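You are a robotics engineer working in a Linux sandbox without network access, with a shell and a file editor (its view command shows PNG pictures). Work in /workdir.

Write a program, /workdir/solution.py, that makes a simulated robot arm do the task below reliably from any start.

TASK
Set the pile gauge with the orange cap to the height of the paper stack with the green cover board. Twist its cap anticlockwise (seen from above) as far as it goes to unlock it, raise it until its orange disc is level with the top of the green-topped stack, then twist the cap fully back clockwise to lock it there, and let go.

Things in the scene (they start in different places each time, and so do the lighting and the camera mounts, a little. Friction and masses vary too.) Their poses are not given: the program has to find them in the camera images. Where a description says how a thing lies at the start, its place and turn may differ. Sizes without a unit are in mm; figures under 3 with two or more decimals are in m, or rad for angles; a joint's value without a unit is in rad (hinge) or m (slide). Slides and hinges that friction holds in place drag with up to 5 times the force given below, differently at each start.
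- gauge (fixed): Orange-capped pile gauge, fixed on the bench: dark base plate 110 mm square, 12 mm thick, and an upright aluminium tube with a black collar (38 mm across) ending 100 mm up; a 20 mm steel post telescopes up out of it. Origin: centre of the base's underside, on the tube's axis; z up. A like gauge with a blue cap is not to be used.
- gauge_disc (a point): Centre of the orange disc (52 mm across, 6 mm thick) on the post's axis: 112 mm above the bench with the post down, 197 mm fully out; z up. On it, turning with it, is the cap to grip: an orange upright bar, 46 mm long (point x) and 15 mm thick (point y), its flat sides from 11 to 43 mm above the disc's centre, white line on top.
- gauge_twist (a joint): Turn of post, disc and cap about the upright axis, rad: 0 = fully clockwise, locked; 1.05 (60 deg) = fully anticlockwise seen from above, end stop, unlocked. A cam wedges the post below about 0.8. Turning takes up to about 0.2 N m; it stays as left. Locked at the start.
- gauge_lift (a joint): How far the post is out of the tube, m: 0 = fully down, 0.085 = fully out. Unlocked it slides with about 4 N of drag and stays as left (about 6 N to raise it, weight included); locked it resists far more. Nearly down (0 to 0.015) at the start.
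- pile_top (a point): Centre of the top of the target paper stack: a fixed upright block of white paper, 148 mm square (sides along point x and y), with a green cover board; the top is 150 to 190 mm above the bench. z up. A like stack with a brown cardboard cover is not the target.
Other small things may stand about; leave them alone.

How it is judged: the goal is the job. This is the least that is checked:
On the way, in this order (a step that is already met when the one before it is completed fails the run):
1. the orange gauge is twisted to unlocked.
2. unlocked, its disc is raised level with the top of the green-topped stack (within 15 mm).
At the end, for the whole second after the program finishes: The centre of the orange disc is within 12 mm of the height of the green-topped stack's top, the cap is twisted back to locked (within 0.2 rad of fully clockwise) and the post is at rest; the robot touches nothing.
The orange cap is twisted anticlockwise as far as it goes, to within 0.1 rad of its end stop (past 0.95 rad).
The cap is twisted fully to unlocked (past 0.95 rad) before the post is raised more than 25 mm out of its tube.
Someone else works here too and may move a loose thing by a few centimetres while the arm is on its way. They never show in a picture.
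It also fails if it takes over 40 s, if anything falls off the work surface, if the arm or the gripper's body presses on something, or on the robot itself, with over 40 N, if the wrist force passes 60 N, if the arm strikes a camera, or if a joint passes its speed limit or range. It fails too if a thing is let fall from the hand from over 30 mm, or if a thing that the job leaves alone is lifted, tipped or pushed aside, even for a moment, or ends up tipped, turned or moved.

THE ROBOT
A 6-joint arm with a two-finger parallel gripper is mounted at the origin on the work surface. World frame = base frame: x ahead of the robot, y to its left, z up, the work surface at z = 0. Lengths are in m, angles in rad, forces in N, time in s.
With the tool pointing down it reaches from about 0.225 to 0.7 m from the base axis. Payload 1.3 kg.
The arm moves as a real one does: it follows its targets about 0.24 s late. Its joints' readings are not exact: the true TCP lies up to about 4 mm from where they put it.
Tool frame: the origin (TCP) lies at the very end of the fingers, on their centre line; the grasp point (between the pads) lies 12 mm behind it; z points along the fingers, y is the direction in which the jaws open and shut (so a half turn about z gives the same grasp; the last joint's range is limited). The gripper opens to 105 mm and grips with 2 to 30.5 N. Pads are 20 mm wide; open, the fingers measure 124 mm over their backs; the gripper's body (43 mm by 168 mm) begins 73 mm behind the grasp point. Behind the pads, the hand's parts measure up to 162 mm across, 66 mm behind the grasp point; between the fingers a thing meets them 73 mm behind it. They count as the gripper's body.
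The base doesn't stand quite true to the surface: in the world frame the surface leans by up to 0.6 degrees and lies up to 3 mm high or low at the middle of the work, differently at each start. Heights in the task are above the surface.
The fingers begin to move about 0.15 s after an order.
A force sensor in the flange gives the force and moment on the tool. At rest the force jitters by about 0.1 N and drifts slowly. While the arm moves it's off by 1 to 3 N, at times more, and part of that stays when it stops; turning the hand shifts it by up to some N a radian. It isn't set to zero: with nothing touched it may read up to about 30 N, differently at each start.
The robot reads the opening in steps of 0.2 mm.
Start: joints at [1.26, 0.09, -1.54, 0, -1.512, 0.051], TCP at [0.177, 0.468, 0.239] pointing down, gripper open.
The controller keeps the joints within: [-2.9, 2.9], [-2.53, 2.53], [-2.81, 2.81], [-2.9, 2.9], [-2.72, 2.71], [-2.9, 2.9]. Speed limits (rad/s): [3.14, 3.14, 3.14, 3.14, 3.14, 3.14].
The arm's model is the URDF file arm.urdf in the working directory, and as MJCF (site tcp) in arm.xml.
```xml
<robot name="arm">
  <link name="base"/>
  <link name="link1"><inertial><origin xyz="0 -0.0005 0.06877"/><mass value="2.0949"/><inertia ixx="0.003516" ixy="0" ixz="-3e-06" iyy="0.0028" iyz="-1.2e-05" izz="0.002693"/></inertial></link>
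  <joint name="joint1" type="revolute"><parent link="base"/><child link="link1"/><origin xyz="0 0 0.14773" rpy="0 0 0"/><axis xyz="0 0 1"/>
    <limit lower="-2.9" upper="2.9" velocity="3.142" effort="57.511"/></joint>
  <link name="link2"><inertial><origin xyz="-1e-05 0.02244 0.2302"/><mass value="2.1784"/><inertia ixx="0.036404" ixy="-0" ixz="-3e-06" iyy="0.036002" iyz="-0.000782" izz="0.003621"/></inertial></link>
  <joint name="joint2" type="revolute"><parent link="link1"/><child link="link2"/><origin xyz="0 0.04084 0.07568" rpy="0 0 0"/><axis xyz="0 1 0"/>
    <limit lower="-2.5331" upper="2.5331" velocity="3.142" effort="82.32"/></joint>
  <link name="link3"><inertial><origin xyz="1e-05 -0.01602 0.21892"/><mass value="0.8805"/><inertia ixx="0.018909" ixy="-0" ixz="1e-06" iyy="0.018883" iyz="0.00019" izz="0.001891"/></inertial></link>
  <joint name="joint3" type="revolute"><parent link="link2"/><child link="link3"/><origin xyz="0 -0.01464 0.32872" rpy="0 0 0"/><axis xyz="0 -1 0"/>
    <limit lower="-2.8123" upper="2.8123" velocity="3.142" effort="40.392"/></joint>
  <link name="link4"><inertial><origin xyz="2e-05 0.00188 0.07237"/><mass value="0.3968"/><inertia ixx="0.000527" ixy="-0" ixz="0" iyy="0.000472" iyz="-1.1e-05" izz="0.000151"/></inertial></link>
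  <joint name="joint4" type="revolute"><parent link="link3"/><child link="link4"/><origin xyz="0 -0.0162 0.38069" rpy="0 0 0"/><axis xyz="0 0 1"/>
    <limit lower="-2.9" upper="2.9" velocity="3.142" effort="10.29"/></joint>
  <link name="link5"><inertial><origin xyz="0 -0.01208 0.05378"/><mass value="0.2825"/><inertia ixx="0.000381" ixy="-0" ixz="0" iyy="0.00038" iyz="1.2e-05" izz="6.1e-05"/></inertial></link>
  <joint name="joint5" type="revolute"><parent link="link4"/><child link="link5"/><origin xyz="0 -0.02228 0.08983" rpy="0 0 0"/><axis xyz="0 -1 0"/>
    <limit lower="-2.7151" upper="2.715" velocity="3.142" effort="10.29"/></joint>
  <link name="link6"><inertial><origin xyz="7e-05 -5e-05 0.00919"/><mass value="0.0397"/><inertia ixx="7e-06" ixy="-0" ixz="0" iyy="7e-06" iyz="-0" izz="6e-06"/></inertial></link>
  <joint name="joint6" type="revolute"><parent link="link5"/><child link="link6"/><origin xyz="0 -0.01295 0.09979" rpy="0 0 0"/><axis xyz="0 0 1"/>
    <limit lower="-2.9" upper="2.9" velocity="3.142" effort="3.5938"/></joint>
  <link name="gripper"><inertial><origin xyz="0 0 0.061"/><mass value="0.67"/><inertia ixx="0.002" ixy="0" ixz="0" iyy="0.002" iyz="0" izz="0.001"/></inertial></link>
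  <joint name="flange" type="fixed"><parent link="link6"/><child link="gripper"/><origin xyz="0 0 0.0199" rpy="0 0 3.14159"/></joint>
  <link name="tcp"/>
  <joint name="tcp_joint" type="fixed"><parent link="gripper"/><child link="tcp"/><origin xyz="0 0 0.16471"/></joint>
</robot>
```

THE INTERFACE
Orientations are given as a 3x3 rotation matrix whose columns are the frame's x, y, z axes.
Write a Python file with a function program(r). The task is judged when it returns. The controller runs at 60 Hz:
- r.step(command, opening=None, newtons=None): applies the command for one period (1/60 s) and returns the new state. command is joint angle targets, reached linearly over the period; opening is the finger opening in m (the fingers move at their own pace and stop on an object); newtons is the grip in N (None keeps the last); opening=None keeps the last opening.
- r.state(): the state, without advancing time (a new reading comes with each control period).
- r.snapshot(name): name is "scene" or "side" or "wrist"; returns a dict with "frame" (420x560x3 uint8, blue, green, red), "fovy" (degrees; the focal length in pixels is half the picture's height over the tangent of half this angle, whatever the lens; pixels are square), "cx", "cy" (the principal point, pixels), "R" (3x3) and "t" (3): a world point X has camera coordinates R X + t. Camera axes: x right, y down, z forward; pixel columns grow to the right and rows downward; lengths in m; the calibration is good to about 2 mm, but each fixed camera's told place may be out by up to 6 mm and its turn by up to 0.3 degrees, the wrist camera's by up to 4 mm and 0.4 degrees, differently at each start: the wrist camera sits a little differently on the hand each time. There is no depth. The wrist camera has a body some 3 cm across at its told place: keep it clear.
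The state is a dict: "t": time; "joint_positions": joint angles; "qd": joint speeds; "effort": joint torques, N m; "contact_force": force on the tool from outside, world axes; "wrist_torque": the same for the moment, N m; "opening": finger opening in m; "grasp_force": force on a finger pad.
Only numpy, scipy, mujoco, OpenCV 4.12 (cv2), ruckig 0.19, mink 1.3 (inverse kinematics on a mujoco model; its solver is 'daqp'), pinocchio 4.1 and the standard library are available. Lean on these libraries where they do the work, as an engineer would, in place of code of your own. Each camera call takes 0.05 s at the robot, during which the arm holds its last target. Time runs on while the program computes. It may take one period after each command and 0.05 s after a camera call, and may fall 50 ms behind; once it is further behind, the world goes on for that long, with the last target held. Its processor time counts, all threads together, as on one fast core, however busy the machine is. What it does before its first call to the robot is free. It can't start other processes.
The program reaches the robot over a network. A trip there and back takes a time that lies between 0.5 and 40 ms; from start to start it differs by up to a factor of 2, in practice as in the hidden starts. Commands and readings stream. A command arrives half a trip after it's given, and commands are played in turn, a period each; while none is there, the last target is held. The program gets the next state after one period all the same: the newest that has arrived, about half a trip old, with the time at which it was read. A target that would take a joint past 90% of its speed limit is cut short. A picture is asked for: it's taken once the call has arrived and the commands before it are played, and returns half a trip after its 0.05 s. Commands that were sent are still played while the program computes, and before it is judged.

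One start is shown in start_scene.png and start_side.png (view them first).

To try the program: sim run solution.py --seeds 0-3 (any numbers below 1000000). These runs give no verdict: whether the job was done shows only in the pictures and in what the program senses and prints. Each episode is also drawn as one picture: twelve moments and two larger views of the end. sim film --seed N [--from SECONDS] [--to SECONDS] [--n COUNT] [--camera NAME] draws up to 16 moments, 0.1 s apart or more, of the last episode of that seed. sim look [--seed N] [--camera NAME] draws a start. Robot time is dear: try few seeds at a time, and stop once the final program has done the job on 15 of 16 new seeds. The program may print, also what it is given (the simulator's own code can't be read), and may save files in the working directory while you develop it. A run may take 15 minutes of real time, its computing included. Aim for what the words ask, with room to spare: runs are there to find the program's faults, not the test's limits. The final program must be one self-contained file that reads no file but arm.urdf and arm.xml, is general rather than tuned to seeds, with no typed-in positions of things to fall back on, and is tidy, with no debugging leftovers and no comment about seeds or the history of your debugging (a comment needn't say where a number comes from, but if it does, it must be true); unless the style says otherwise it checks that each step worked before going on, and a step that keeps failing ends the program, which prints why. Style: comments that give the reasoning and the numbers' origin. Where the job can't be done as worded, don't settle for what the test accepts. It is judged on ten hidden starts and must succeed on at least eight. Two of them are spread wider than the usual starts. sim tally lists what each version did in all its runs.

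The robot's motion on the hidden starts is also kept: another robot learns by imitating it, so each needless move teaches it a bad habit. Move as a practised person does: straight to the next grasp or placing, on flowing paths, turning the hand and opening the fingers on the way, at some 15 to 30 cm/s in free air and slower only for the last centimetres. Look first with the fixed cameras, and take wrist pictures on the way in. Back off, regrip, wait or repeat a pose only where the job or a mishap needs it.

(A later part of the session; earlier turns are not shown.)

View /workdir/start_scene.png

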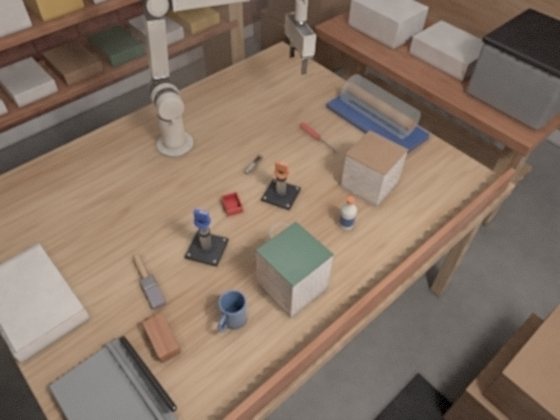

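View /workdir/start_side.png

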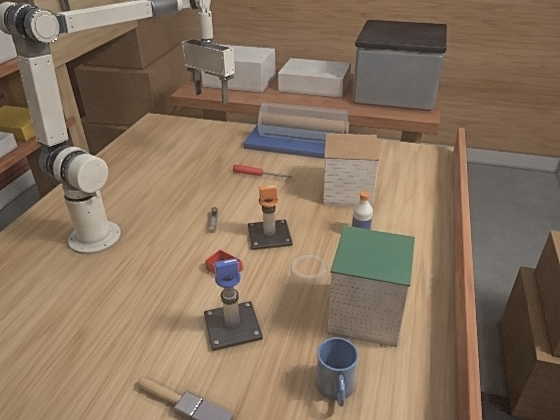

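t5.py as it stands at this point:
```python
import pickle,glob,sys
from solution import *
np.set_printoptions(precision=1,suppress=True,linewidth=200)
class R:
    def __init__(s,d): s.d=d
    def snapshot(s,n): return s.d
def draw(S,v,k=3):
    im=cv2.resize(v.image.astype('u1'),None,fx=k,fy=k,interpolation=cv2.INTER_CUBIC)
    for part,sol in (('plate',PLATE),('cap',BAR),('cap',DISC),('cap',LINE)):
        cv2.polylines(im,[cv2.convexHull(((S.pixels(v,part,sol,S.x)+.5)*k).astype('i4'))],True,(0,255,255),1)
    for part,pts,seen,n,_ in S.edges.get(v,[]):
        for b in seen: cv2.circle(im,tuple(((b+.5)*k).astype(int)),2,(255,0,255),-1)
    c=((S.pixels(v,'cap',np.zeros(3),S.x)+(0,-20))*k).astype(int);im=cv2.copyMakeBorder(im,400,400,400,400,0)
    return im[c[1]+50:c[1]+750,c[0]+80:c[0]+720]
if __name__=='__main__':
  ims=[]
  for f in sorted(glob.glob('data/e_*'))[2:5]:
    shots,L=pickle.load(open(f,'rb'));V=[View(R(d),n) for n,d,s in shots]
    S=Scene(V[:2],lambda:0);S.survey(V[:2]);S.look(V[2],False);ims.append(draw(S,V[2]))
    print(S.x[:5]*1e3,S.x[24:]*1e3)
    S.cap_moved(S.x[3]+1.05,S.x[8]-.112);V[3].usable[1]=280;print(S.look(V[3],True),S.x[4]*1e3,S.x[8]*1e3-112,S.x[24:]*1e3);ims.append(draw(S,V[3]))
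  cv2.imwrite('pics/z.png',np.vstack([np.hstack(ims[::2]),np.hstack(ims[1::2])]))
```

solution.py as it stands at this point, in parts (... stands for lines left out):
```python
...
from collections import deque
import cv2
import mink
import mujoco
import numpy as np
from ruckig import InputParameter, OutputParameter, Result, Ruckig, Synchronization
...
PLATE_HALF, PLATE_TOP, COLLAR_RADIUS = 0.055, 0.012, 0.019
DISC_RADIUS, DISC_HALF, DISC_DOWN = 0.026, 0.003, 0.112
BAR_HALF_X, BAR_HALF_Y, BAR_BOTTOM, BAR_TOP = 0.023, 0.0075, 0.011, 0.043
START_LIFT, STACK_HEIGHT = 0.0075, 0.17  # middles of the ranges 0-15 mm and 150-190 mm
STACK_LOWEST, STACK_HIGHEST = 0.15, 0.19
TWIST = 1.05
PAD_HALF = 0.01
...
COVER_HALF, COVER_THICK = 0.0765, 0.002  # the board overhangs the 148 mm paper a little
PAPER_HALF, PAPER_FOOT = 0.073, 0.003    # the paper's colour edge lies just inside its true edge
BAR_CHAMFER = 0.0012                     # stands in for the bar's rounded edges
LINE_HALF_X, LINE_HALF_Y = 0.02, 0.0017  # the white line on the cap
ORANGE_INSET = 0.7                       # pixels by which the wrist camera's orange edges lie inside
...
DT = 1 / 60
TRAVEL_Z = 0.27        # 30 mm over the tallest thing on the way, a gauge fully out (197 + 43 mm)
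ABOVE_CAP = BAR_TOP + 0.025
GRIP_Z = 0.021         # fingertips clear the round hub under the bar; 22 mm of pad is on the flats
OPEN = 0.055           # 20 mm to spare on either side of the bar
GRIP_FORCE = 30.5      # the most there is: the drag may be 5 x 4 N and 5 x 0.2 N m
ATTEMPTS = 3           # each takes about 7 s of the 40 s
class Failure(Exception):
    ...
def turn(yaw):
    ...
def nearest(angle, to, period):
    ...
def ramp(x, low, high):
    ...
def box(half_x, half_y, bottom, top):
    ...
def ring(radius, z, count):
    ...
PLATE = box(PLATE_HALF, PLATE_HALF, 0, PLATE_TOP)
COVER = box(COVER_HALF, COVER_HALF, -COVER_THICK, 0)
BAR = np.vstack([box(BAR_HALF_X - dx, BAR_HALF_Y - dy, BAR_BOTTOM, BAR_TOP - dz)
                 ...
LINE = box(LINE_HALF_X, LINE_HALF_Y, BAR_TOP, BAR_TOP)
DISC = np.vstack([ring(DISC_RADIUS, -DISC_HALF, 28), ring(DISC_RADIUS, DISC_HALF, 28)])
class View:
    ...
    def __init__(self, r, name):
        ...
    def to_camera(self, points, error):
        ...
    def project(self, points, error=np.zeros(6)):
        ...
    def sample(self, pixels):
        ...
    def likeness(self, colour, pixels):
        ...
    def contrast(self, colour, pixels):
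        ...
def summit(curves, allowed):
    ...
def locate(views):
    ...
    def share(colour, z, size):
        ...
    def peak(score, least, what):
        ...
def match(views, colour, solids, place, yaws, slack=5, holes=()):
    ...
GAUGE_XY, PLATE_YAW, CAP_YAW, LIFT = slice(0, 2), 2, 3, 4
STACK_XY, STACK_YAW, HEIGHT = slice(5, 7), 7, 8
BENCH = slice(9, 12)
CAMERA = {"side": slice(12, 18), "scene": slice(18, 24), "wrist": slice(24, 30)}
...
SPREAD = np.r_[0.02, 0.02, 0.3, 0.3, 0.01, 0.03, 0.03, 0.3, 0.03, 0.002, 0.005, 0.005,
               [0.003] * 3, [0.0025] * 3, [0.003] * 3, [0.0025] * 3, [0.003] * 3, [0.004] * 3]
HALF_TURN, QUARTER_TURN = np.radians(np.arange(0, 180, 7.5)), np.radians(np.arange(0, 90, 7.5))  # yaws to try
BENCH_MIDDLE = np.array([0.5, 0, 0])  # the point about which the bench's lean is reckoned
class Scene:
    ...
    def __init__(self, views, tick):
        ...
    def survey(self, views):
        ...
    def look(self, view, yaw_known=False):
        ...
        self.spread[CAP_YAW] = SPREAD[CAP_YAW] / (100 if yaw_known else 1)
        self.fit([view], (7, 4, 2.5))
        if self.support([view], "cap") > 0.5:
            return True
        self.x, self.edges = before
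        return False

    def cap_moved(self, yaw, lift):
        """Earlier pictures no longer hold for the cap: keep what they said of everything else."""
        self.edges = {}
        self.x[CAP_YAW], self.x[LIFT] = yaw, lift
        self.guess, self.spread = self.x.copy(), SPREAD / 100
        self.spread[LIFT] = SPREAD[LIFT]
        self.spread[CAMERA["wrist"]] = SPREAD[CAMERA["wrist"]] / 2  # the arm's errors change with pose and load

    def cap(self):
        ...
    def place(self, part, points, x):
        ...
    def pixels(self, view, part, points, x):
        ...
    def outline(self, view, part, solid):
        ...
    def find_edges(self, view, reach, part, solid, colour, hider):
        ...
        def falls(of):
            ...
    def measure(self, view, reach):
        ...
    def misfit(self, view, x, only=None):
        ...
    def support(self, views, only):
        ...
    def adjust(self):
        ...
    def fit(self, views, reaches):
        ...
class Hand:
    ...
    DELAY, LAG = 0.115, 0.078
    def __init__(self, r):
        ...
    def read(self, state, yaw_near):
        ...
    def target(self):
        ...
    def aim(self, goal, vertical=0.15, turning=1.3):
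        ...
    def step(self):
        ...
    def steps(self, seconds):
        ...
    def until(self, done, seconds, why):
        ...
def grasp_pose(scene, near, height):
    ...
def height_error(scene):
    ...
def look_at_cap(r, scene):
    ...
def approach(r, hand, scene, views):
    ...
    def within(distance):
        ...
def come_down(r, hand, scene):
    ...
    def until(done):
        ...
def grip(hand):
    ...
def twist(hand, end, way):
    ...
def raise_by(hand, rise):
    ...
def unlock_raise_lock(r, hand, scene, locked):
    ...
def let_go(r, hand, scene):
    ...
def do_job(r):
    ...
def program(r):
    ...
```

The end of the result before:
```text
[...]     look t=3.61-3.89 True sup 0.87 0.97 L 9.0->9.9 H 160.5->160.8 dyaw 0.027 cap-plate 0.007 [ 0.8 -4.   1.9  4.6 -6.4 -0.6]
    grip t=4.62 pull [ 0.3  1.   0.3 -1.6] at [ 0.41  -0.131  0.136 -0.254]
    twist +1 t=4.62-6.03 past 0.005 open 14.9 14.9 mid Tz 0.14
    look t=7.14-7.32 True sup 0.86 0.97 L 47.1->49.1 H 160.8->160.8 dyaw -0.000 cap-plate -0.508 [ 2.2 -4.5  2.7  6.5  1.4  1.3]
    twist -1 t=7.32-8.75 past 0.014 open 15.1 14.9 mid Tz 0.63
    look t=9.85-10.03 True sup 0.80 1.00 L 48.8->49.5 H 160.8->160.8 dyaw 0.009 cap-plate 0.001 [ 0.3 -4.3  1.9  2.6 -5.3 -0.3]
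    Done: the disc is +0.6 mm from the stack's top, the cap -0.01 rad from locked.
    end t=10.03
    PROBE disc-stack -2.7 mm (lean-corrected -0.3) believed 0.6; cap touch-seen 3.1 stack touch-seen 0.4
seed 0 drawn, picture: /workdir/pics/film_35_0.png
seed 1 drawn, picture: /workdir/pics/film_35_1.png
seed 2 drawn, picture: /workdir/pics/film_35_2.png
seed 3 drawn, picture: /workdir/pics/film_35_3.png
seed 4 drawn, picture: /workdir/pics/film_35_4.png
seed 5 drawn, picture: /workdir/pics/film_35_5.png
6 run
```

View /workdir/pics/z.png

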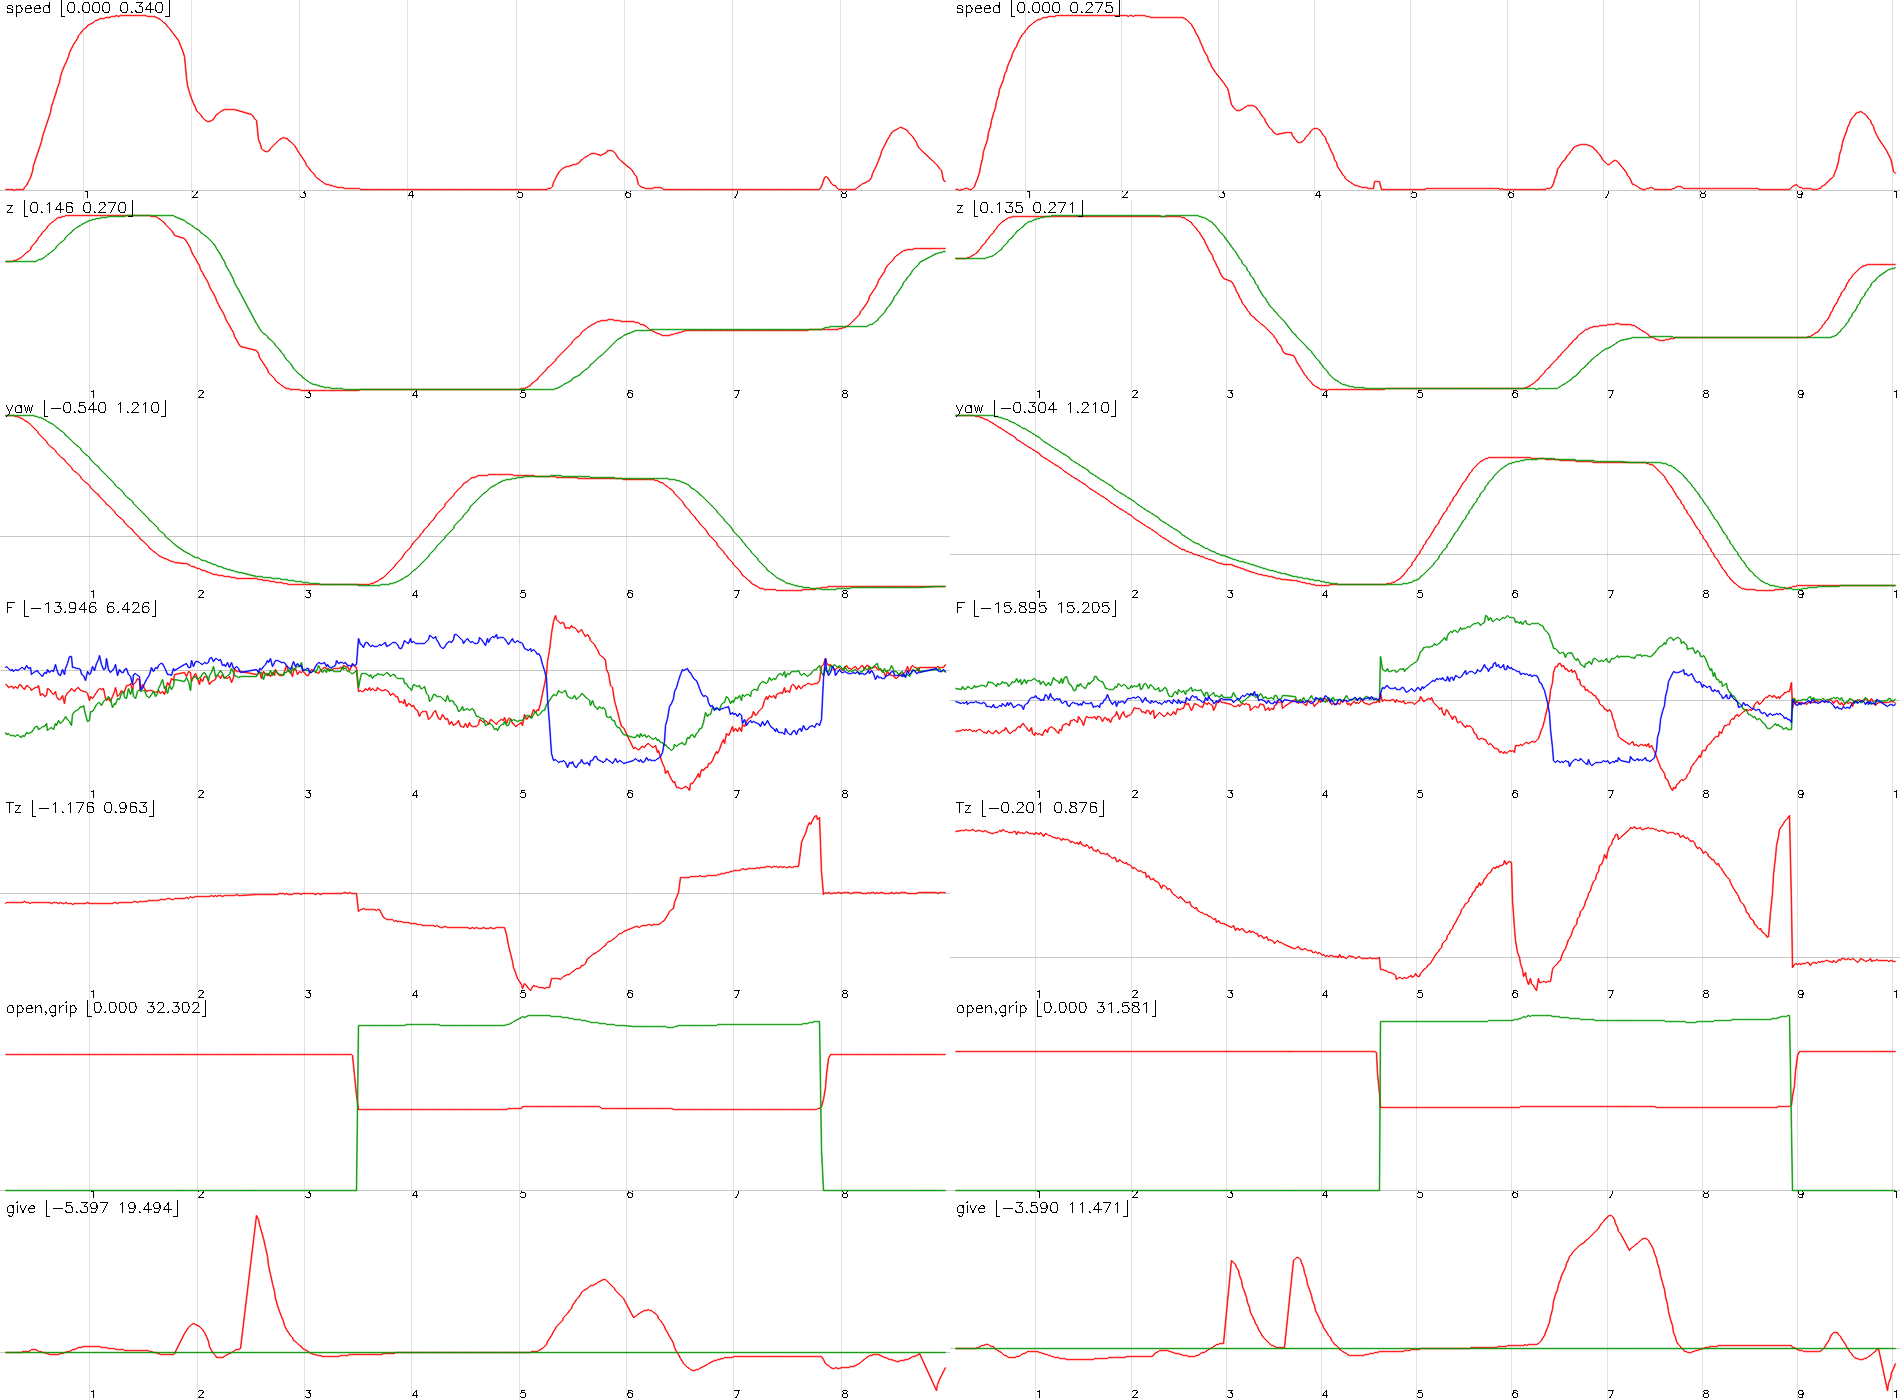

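```bash
cd /workdir; cat > t9.py <<'E'
from t5 import *
import solution,copy,cProfile,pstats
F=sorted(glob.glob('data/e_*'))[5:11]
fe=Scene.find_edges;B={}
def f2(s,view,reach,part,solid,colour,hider):
    p,seen,n,c=fe(s,view,reach,part,solid,colour,hider)
    if view.name=='wrist': seen=seen+B.get(colour,0)*n/np.linalg.norm(n,axis=1)[:,None]
    return p,seen,n,c
Scene.find_edges=f2
probe={-.304:3.4,.532:None,-.477:2.9,.087:-.6,-.49:-.2,-.254:-2.7}
def run(f):
    shots,L=pickle.load(open(f,'rb'));V=[View(R(d),n) for n,d,s in shots]
    S=Scene(V[:2],lambda:0);S.survey(V[:2]);Lf=S.x[4];S.look(V[2]);S.look(V[3]);L0=S.x[4];H=S.x[8]
    g=L[:,16]>15;k=g.argmax();k2=k+np.argmin(g[k:])-3;z0=L[k+3,7];y0=L[k,8]
    lean=S.x[10:12]@(S.x[5:7]-S.x[:2])
    S1=copy.deepcopy(S);S1.cap_moved(S.x[3],L0);S1.look(V[3])
    j=np.searchsorted(L[:,0],shots[4][2]['t'])-1;p=L[j,5:9];V[4].usable[1]=V[4].project(p[:3]+turn(p[3])@(.01,0,0))[1]
    S.cap_moved(p[3],L0+p[2]-z0);S.look(V[4],True);a=S.x[4]-(L0+p[2]-z0)
    rise=L[k2,7]-z0;S.cap_moved(y0,L0+rise);S.look(V[5]);b=S.x[4]-L0-rise
    pr=probe[min(probe,key=lambda q:abs(q-y0))]
    return np.array([Lf,L0,S1.x[4]-L0,a,b,lean,(pr*1e-3-(.112+L0+rise-H)) if pr else np.nan])*1e3
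for bo,bp,foot in ((0,0,3),(0,.7,3),(-.35,.35,3),(-.35,.7,3),(-.35,.7,1)):
    B.update(orange=bo,pale=bp);solution.PAPER_FOOT=foot*1e-3
    o=np.array([run(f) for f in F]);print(bo,bp,foot)
    for n,c in zip('Lfixed L0 wristonly-L0 gripped final lean probe-pred'.split(),o.T):print('   %-14s'%n,c,'%.1f %.1f'%(np.nanmean(c),np.nanstd(c)))
cProfile.run('run(F[0])','/tmp/p');pstats.Stats('/tmp/p').sort_stats('cumtime').print_stats(22)
E
OMP_NUM_THREADS=1 python t9.py
```

```text
0 0 3
   Lfixed         [11.4  9.1 10.2  2.1 17.6  7.3] 9.6 4.6
   L0             [12.4 10.9 13.   6.7 15.6  9.9] 11.4 2.8
   wristonly-L0   [-0.4  0.2  0.2  0.5 -0.4  0.4] 0.1 0.4
   gripped        [1.4 4.1 0.1 3.2 2.7 1.9] 2.3 1.3
   final          [-0.1  1.4  0.6  1.6  0.2  0.1] 0.6 0.6
   lean           [ 2.5  2.8  1.9 -1.3  0.5  2.7] 1.5 1.5
   probe-pred     [-0.  -1.  -3.8  nan -3.7 -3.3] -2.4 1.5
0 0.7 3
   Lfixed         [11.4  9.1 10.2  2.1 17.6  7.3] 9.6 4.6
   L0             [ 9.6  8.4 10.6  4.5 12.9  7.7] 9.0 2.6
   wristonly-L0   [-0.6 -0.3 -0.2  0.2 -0.8 -0. ] -0.3 0.3
   gripped        [2.2 4.4 0.8 3.1 3.2 2.7] 2.8 1.1
   final          [-0.8  0.6 -0.9  0.3 -0.8 -1.2] -0.5 0.7
   lean           [ 2.9  2.9  2.4 -1.1  0.4  3.1] 1.8 1.6
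   probe-pred     [ 2.2  0.9 -2.1  nan -1.7 -1.8] -0.5 1.7
-0.35 0.35 3
   Lfixed         [11.4  9.1 10.2  2.1 17.6  7.3] 9.6 4.6
   L0             [ 9.9  8.6 10.6  4.7 13.1  7.8] 9.1 2.6
   wristonly-L0   [-0.6 -0.3 -0.2  0.1 -0.9 -0. ] -0.3 0.3
   gripped        [2.2 4.6 1.  3.5 3.6 3. ] 3.0 1.1
   final          [-0.8  0.5 -0.2  0.4 -0.5 -0.8] -0.3 0.5
   lean           [ 3.1  3.   2.6 -0.8  0.4  3.2] 1.9 1.5
   probe-pred     [ 2.   0.8 -2.   nan -1.8 -1.9] -0.6 1.7
-0.35 0.7 3
   Lfixed         [11.4  9.1 10.2  2.1 17.6  7.3] 9.6 4.6
   L0             [ 8.4  7.2  9.6  3.7 11.7  6.7] 7.9 2.5
   wristonly-L0   [-0.7 -0.5 -0.5 -0.1 -1.  -0.3] -0.5 0.3
   gripped        [2.6 4.8 1.1 3.5 4.  3.4] 3.2 1.2
   final          [-0.9  0.1 -1.1 -0.2 -0.8 -1.4] -0.7 0.5
   lean           [ 3.4  3.1  2.9 -0.7  0.4  3.4] 2.1 1.6
   probe-pred     [ 3.3  1.9 -1.3  nan -0.7 -1.2] 0.4 1.9
-0.35 0.7 1
   Lfixed         [11.1  9.1 10.   2.1 17.5  7. ] 9.5 4.6
   L0             [ 8.3  7.3  9.6  3.7 11.7  6.6] 7.9 2.5
   wristonly-L0   [-0.7 -0.5 -0.5 -0.1 -1.  -0.2] -0.5 0.3
   gripped        [2.6 4.7 1.1 3.4 3.9 3.2] 3.1 1.1
   final          [-0.9  0.1 -1.1 -0.2 -0.8 -1.4] -0.7 0.5
   lean           [ 3.5  3.1  3.  -0.5  0.5  3.6] 2.2 1.6
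   probe-pred     [ 1.7  0.7 -2.7  nan -2.2 -2.6] -1.0 1.8
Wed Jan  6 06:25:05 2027    /tmp/p

         83284 function calls (83015 primitive calls) in 2.334 seconds

   Ordered by: cumulative time
   List reduced from 199 to 22 due to restriction <22>

   ncalls  tottime  percall  cumtime  percall filename:lineno(function)
        1    0.000    0.000    2.334    2.334 {built-in method builtins.exec}
        1    0.001    0.001    2.334    2.334 <string>:1(<module>)
        1    0.001    0.001    2.333    2.333 /workdir/t9.py:11(run)
        5    0.001    0.000    1.577    0.315 /workdir/solution.py:237(look)
        8    0.032    0.004    1.207    0.151 /workdir/solution.py:173(match)
      141    1.112    0.008    1.112    0.008 {matchTemplate}
        6    0.000    0.000    1.066    0.178 /workdir/solution.py:385(fit)
       19    0.026    0.001    0.653    0.034 /workdir/solution.py:364(adjust)
     3334    0.013    0.000    0.616    0.000 /workdir/solution.py:286(pixels)
      672    0.032    0.000    0.613    0.001 /workdir/solution.py:353(misfit)
        1    0.000    0.000    0.532    0.532 /workdir/solution.py:225(survey)
       23    0.002    0.000    0.413    0.018 /workdir/solution.py:340(measure)
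      100    0.003    0.000    0.404    0.004 /workdir/t9.py:5(f2)
      100    0.071    0.001    0.399    0.004 /workdir/solution.py:300(find_edges)
     3375    0.067    0.000    0.393    0.000 /workdir/solution.py:102(project)
     3375    0.108    0.000    0.326    0.000 /workdir/solution.py:98(to_camera)
     3339    0.166    0.000    0.231    0.000 /workdir/solution.py:276(place)
     3375    0.218    0.000    0.218    0.000 {Rodrigues}
        1    0.000    0.000    0.199    0.199 /workdir/solution.py:216(__init__)
      100    0.044    0.000    0.129    0.001 /workdir/solution.py:289(outline)
      115    0.003    0.000    0.092    0.001 /workdir/solution.py:322(falls)
      132    0.001    0.000    0.077    0.001 /workdir/solution.py:106(sample)
```

```bash
cd /workdir; sed -i 's/^    pr=probe/    print("   dbg",len(V),z0,p[2],L[k2,7],L0,S.x[4],S.x[24:]*1e3)\n    pr=probe/; s/^for bo,bp,foot in .*/for bo,bp,foot in ((0,0,3),):/; /cProfile.run/d' t9.py; python t9.py; grep -n "def cap_moved" -A8 solution.py
```

```text
   dbg 6 0.14595424032530804 0.17601435281144778 0.1809063965728467 0.012378138831784943 0.047192959627437206 [ 0.9  0.7 -1.6  2.5 -8.8 -2.2]
   dbg 6 0.1406395390650465 0.17472941718537788 0.17980828677862254 0.010861409177724846 0.05141100625040211 [ 1.5  0.8  0.6 10.  -3.8 -2.2]
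   dbg 6 0.1400981291708678 0.18739648968042324 0.19202915378273633 0.012991649148714984 0.06551204172917187 [ 0.   1.7  2.4  9.6 -2.6 -0.4]
   dbg 9 0.1400051317809968 0.19060772504663615 0.19694937084540085 0.006681482747553687 0.06519808912911637 [-0.2  0.9 -0.6  3.5 -0.7  0.1]
   dbg 6 0.14671031026781411 0.1847141177868738 0.18931122044664966 0.015578748420163635 0.0583407622686378 [-1.1 -2.2  1.6  1.7 -4.9 -1.9]
   dbg 6 0.13648689844488635 0.17370004170622394 0.17597382404694029 0.009914331207432955 0.04951890487909843 [ 0.4 -4.3  1.9  2.6 -5.6 -0.4]
0 0 3
   Lfixed         [11.4  9.1 10.2  2.1 17.6  7.3] 9.6 4.6
   L0             [12.4 10.9 13.   6.7 15.6  9.9] 11.4 2.8
   wristonly-L0   [-0.4  0.2  0.2  0.5 -0.4  0.4] 0.1 0.4
   gripped        [1.4 4.1 0.1 3.2 2.7 1.9] 2.3 1.3
   final          [-0.1  1.4  0.6  1.6  0.2  0.1] 0.6 0.6
   lean           [ 2.5  2.8  1.9 -1.3  0.5  2.7] 1.5 1.5
   probe-pred     [-0.  -1.  -3.8  nan -3.7 -3.3] -2.4 1.5
257:    def cap_moved(self, yaw, lift):
258-        """Earlier pictures no longer hold for the cap: keep what they said of everything else."""
259-        self.edges = {}
260-        self.x[CAP_YAW], self.x[LIFT] = yaw, lift
261-        self.guess, self.spread = self.x.copy(), SPREAD / 100
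262-        self.spread[LIFT] = SPREAD[LIFT]
263-        self.spread[CAMERA["wrist"]] = SPREAD[CAMERA["wrist"]] / 2  # the arm's errors change with pose and load
264-
265-    def cap(self):
```

```bash
cd /workdir; cat > t10.py <<'E'
import pickle,glob,numpy as np,sys
np.set_printoptions(precision=1,suppress=True,linewidth=200)
for f in [sorted(glob.glob('data/e_*'))[int(i)] for i in sys.argv[1:]]:
    shots,L=pickle.load(open(f,'rb'));g=(L[:,16]>15).argmax();k=g+np.argmax(L[g:,3]>L[g,3]+.002)-8
    u=L[k,5:7]/np.linalg.norm(L[k,5:7]);print('t cmdz z cmdr r v sag Fz Fr')
    for j in range(k,k+96,5):
        print(np.array([L[j,0]*10,(L[j,3]-L[k,7])*1e3,(L[j,7]-L[k,7])*1e3,(L[j,1:3]-L[k,5:7])@u*1e3,(L[j,5:7]-L[k,5:7])@u*1e3,(L[j+1,7]-L[j-1,7])/(L[j+1,0]-L[j-1,0])*1e3,L[j,17]*1e3,L[j,11]-L[k,11],(L[j,9:11]-L[k,9:11])@u]))
E
python t10.py 5 8 10
```

```text
t cmdz z cmdr r v sag Fz Fr
[60.7 -0.   0.  -1.1  0.   0.  -0.   0.   0. ]
[61.5  0.7  0.  -0.7 -0.   0.  -0.  -0.4  0.1]
[62.3  4.   0.  -0.3 -0.   0.   0.   0.2 -0.6]
[63.2  9.9  0.   0.2 -0.1  0.8  0.3 -0.8  0.4]
[64.  16.6  0.1  0.6 -0.2  4.5  1.9 -8.5  4.7]
[64.8 23.3  2.1  1.  -0.2 38.8  3.4 -8.4  4.6]
[65.7 29.6  5.8  1.3 -0.2 46.9  4.8 -9.   3.3]
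[66.5 34.6  9.9  1.9 -0.2 50.9  6.7 -9.   3. ]
[67.3 37.9 14.3  2.9 -0.2 56.   8.5 -8.6  1.5]
[68.2 40.  18.9  4.  -0.2 52.3  9.6 -8.9 -0.1]
[69.  41.2 23.5  4.8 -0.2 60.9  9.7 -7.7 -2.2]
[69.8 41.1 28.4  4.8 -0.2 53.3  8.2 -8.4 -6.2]
[ 71.5  39.8  34.    4.2  -0.1  13.    4.9  -8.2 -12.1]
[ 72.3  36.7  34.6   3.   -0.1   1.3   5.6  -8.3 -11.8]
[ 73.2  32.8  34.7   2.4  -0.1   3.8   5.4  -8.6 -11.8]
[ 74.   30.4  34.9   2.2  -0.   -1.    3.7  -6.3 -14. ]
[ 74.8  31.   34.9   2.1  -0.   -0.6   1.2  -0.6 -16.2]
[ 75.7  33.1  34.8   1.9  -0.1   0.1  -1.4   2.8 -17.6]
[ 76.5  34.4  34.8   1.7  -0.2   0.2  -2.7   2.8 -17.3]
[ 77.3  34.5  34.9   1.5  -0.3   0.1  -2.5   1.4 -15.6]
t cmdz z cmdr r v sag Fz Fr
[61.9  0.   0.  -2.4  0.   0.1  0.   0.   0. ]
[62.8  0.7  0.  -2.1  0.   0.   0.   0.4 -0.3]
[63.6  4.   0.  -1.6  0.1  0.   0.  -0.  -0.9]
[64.4 10.   0.  -1.2  0.1  0.6  0.4 -2.1 -1. ]
[ 65.2  16.6   0.1  -0.7  -0.    1.4   1.9 -10.4   4. ]
[ 66.1  23.3   1.7  -0.3  -0.1  36.9   3.9 -12.3   5.6]
[ 66.9  30.    5.3   0.1  -0.1  46.6   5.4 -11.5   4.5]
[ 67.8  36.6   9.4   0.6  -0.1  51.2   7.3 -12.3   3.7]
[ 68.6  43.3  14.1   1.3  -0.   63.9   8.9 -12.6   3. ]
[ 69.4  50.   19.8   2.2  -0.   71.    9.8 -12.2   1.4]
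[ 70.2  56.4  25.7   3.1   0.   71.5  10.4 -12.2  -0.4]
[ 71.1  61.   31.6   4.2   0.1  70.4  11.1 -11.9  -2.6]
[ 71.9  63.2  37.3   5.4   0.1  62.9  12.  -12.2  -5. ]
[ 72.8  64.3  41.9   6.    0.1  50.1  13.  -12.4  -6.6]
[ 73.6  65.2  46.1   6.5   0.2  52.8  13.1 -11.8  -9.8]
[ 74.4  65.1  50.6   6.5   0.3  44.8  11.3 -11.8 -14.7]
[ 76.1  63.2  56.1   5.5   0.4   9.4   7.4 -11.9 -20.4]
[ 76.9  59.1  56.4   4.1   0.4   1.9   7.9 -12.4 -19.9]
[ 77.8  54.3  56.8   3.6   0.4   6.4   7.1 -11.7 -20.1]
[ 78.6  51.2  56.9   3.4   0.5  -0.7   4.9  -6.2 -23.2]
t cmdz z cmdr r v sag Fz Fr
[60.6  0.3  0.   1.   0.  -0.4  0.3  0.   0. ]
[61.4  0.9 -0.   1.2  0.  -0.1  0.3 -0.5  0.5]
[62.2  4.2 -0.   1.3  0.  -0.1  0.3 -0.7  0.8]
[63.1 10.2 -0.   1.5 -0.   0.3  0.6 -2.1  2.9]
[63.9 16.9  0.   1.7 -0.1  1.2  2.2 -7.3  8.5]
[ 64.8  23.5   0.7   1.8  -0.2  25.9   5.1 -15.8  15. ]
[ 65.6  30.2   3.9   2.1  -0.3  46.2   7.  -15.8  14.8]
[ 66.4  36.9   8.6   2.5  -0.3  64.3   8.3 -15.9  14.2]
[ 67.2  43.   14.3   3.2  -0.3  71.3   8.9 -15.5  12.7]
[ 68.1  47.   20.3   3.9  -0.2  71.    9.5 -15.7  11.4]
[ 68.9  48.5  25.9   4.7  -0.2  61.7  10.2 -16.1  10. ]
[ 69.8  49.4  30.3   5.1  -0.2  44.1  11.  -15.9   8.2]
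[ 70.6  50.2  33.7   5.5  -0.2  45.7  11.3 -15.9   6.8]
[ 71.4  50.2  37.5   5.5  -0.2  22.2   9.9 -15.7   3.1]
[ 73.   48.5  39.9   4.7  -0.2   7.    8.9 -15.7   2.1]
[ 73.8  44.6  40.1   3.4  -0.2   0.1   9.4 -15.5   1.9]
[ 74.7  40.2  40.3   3.   -0.2   3.8   8.8 -15.8   1.9]
[ 75.5  37.9  40.3   2.8  -0.1  -1.    6.8 -10.5  -1.8]
[76.3 38.3 40.3  2.5 -0.  -0.4  3.8 -2.9 -4.8]
[77.2 39.6 40.2  2.3  0.1 -4.8  1.  -0.2 -6.3]
```

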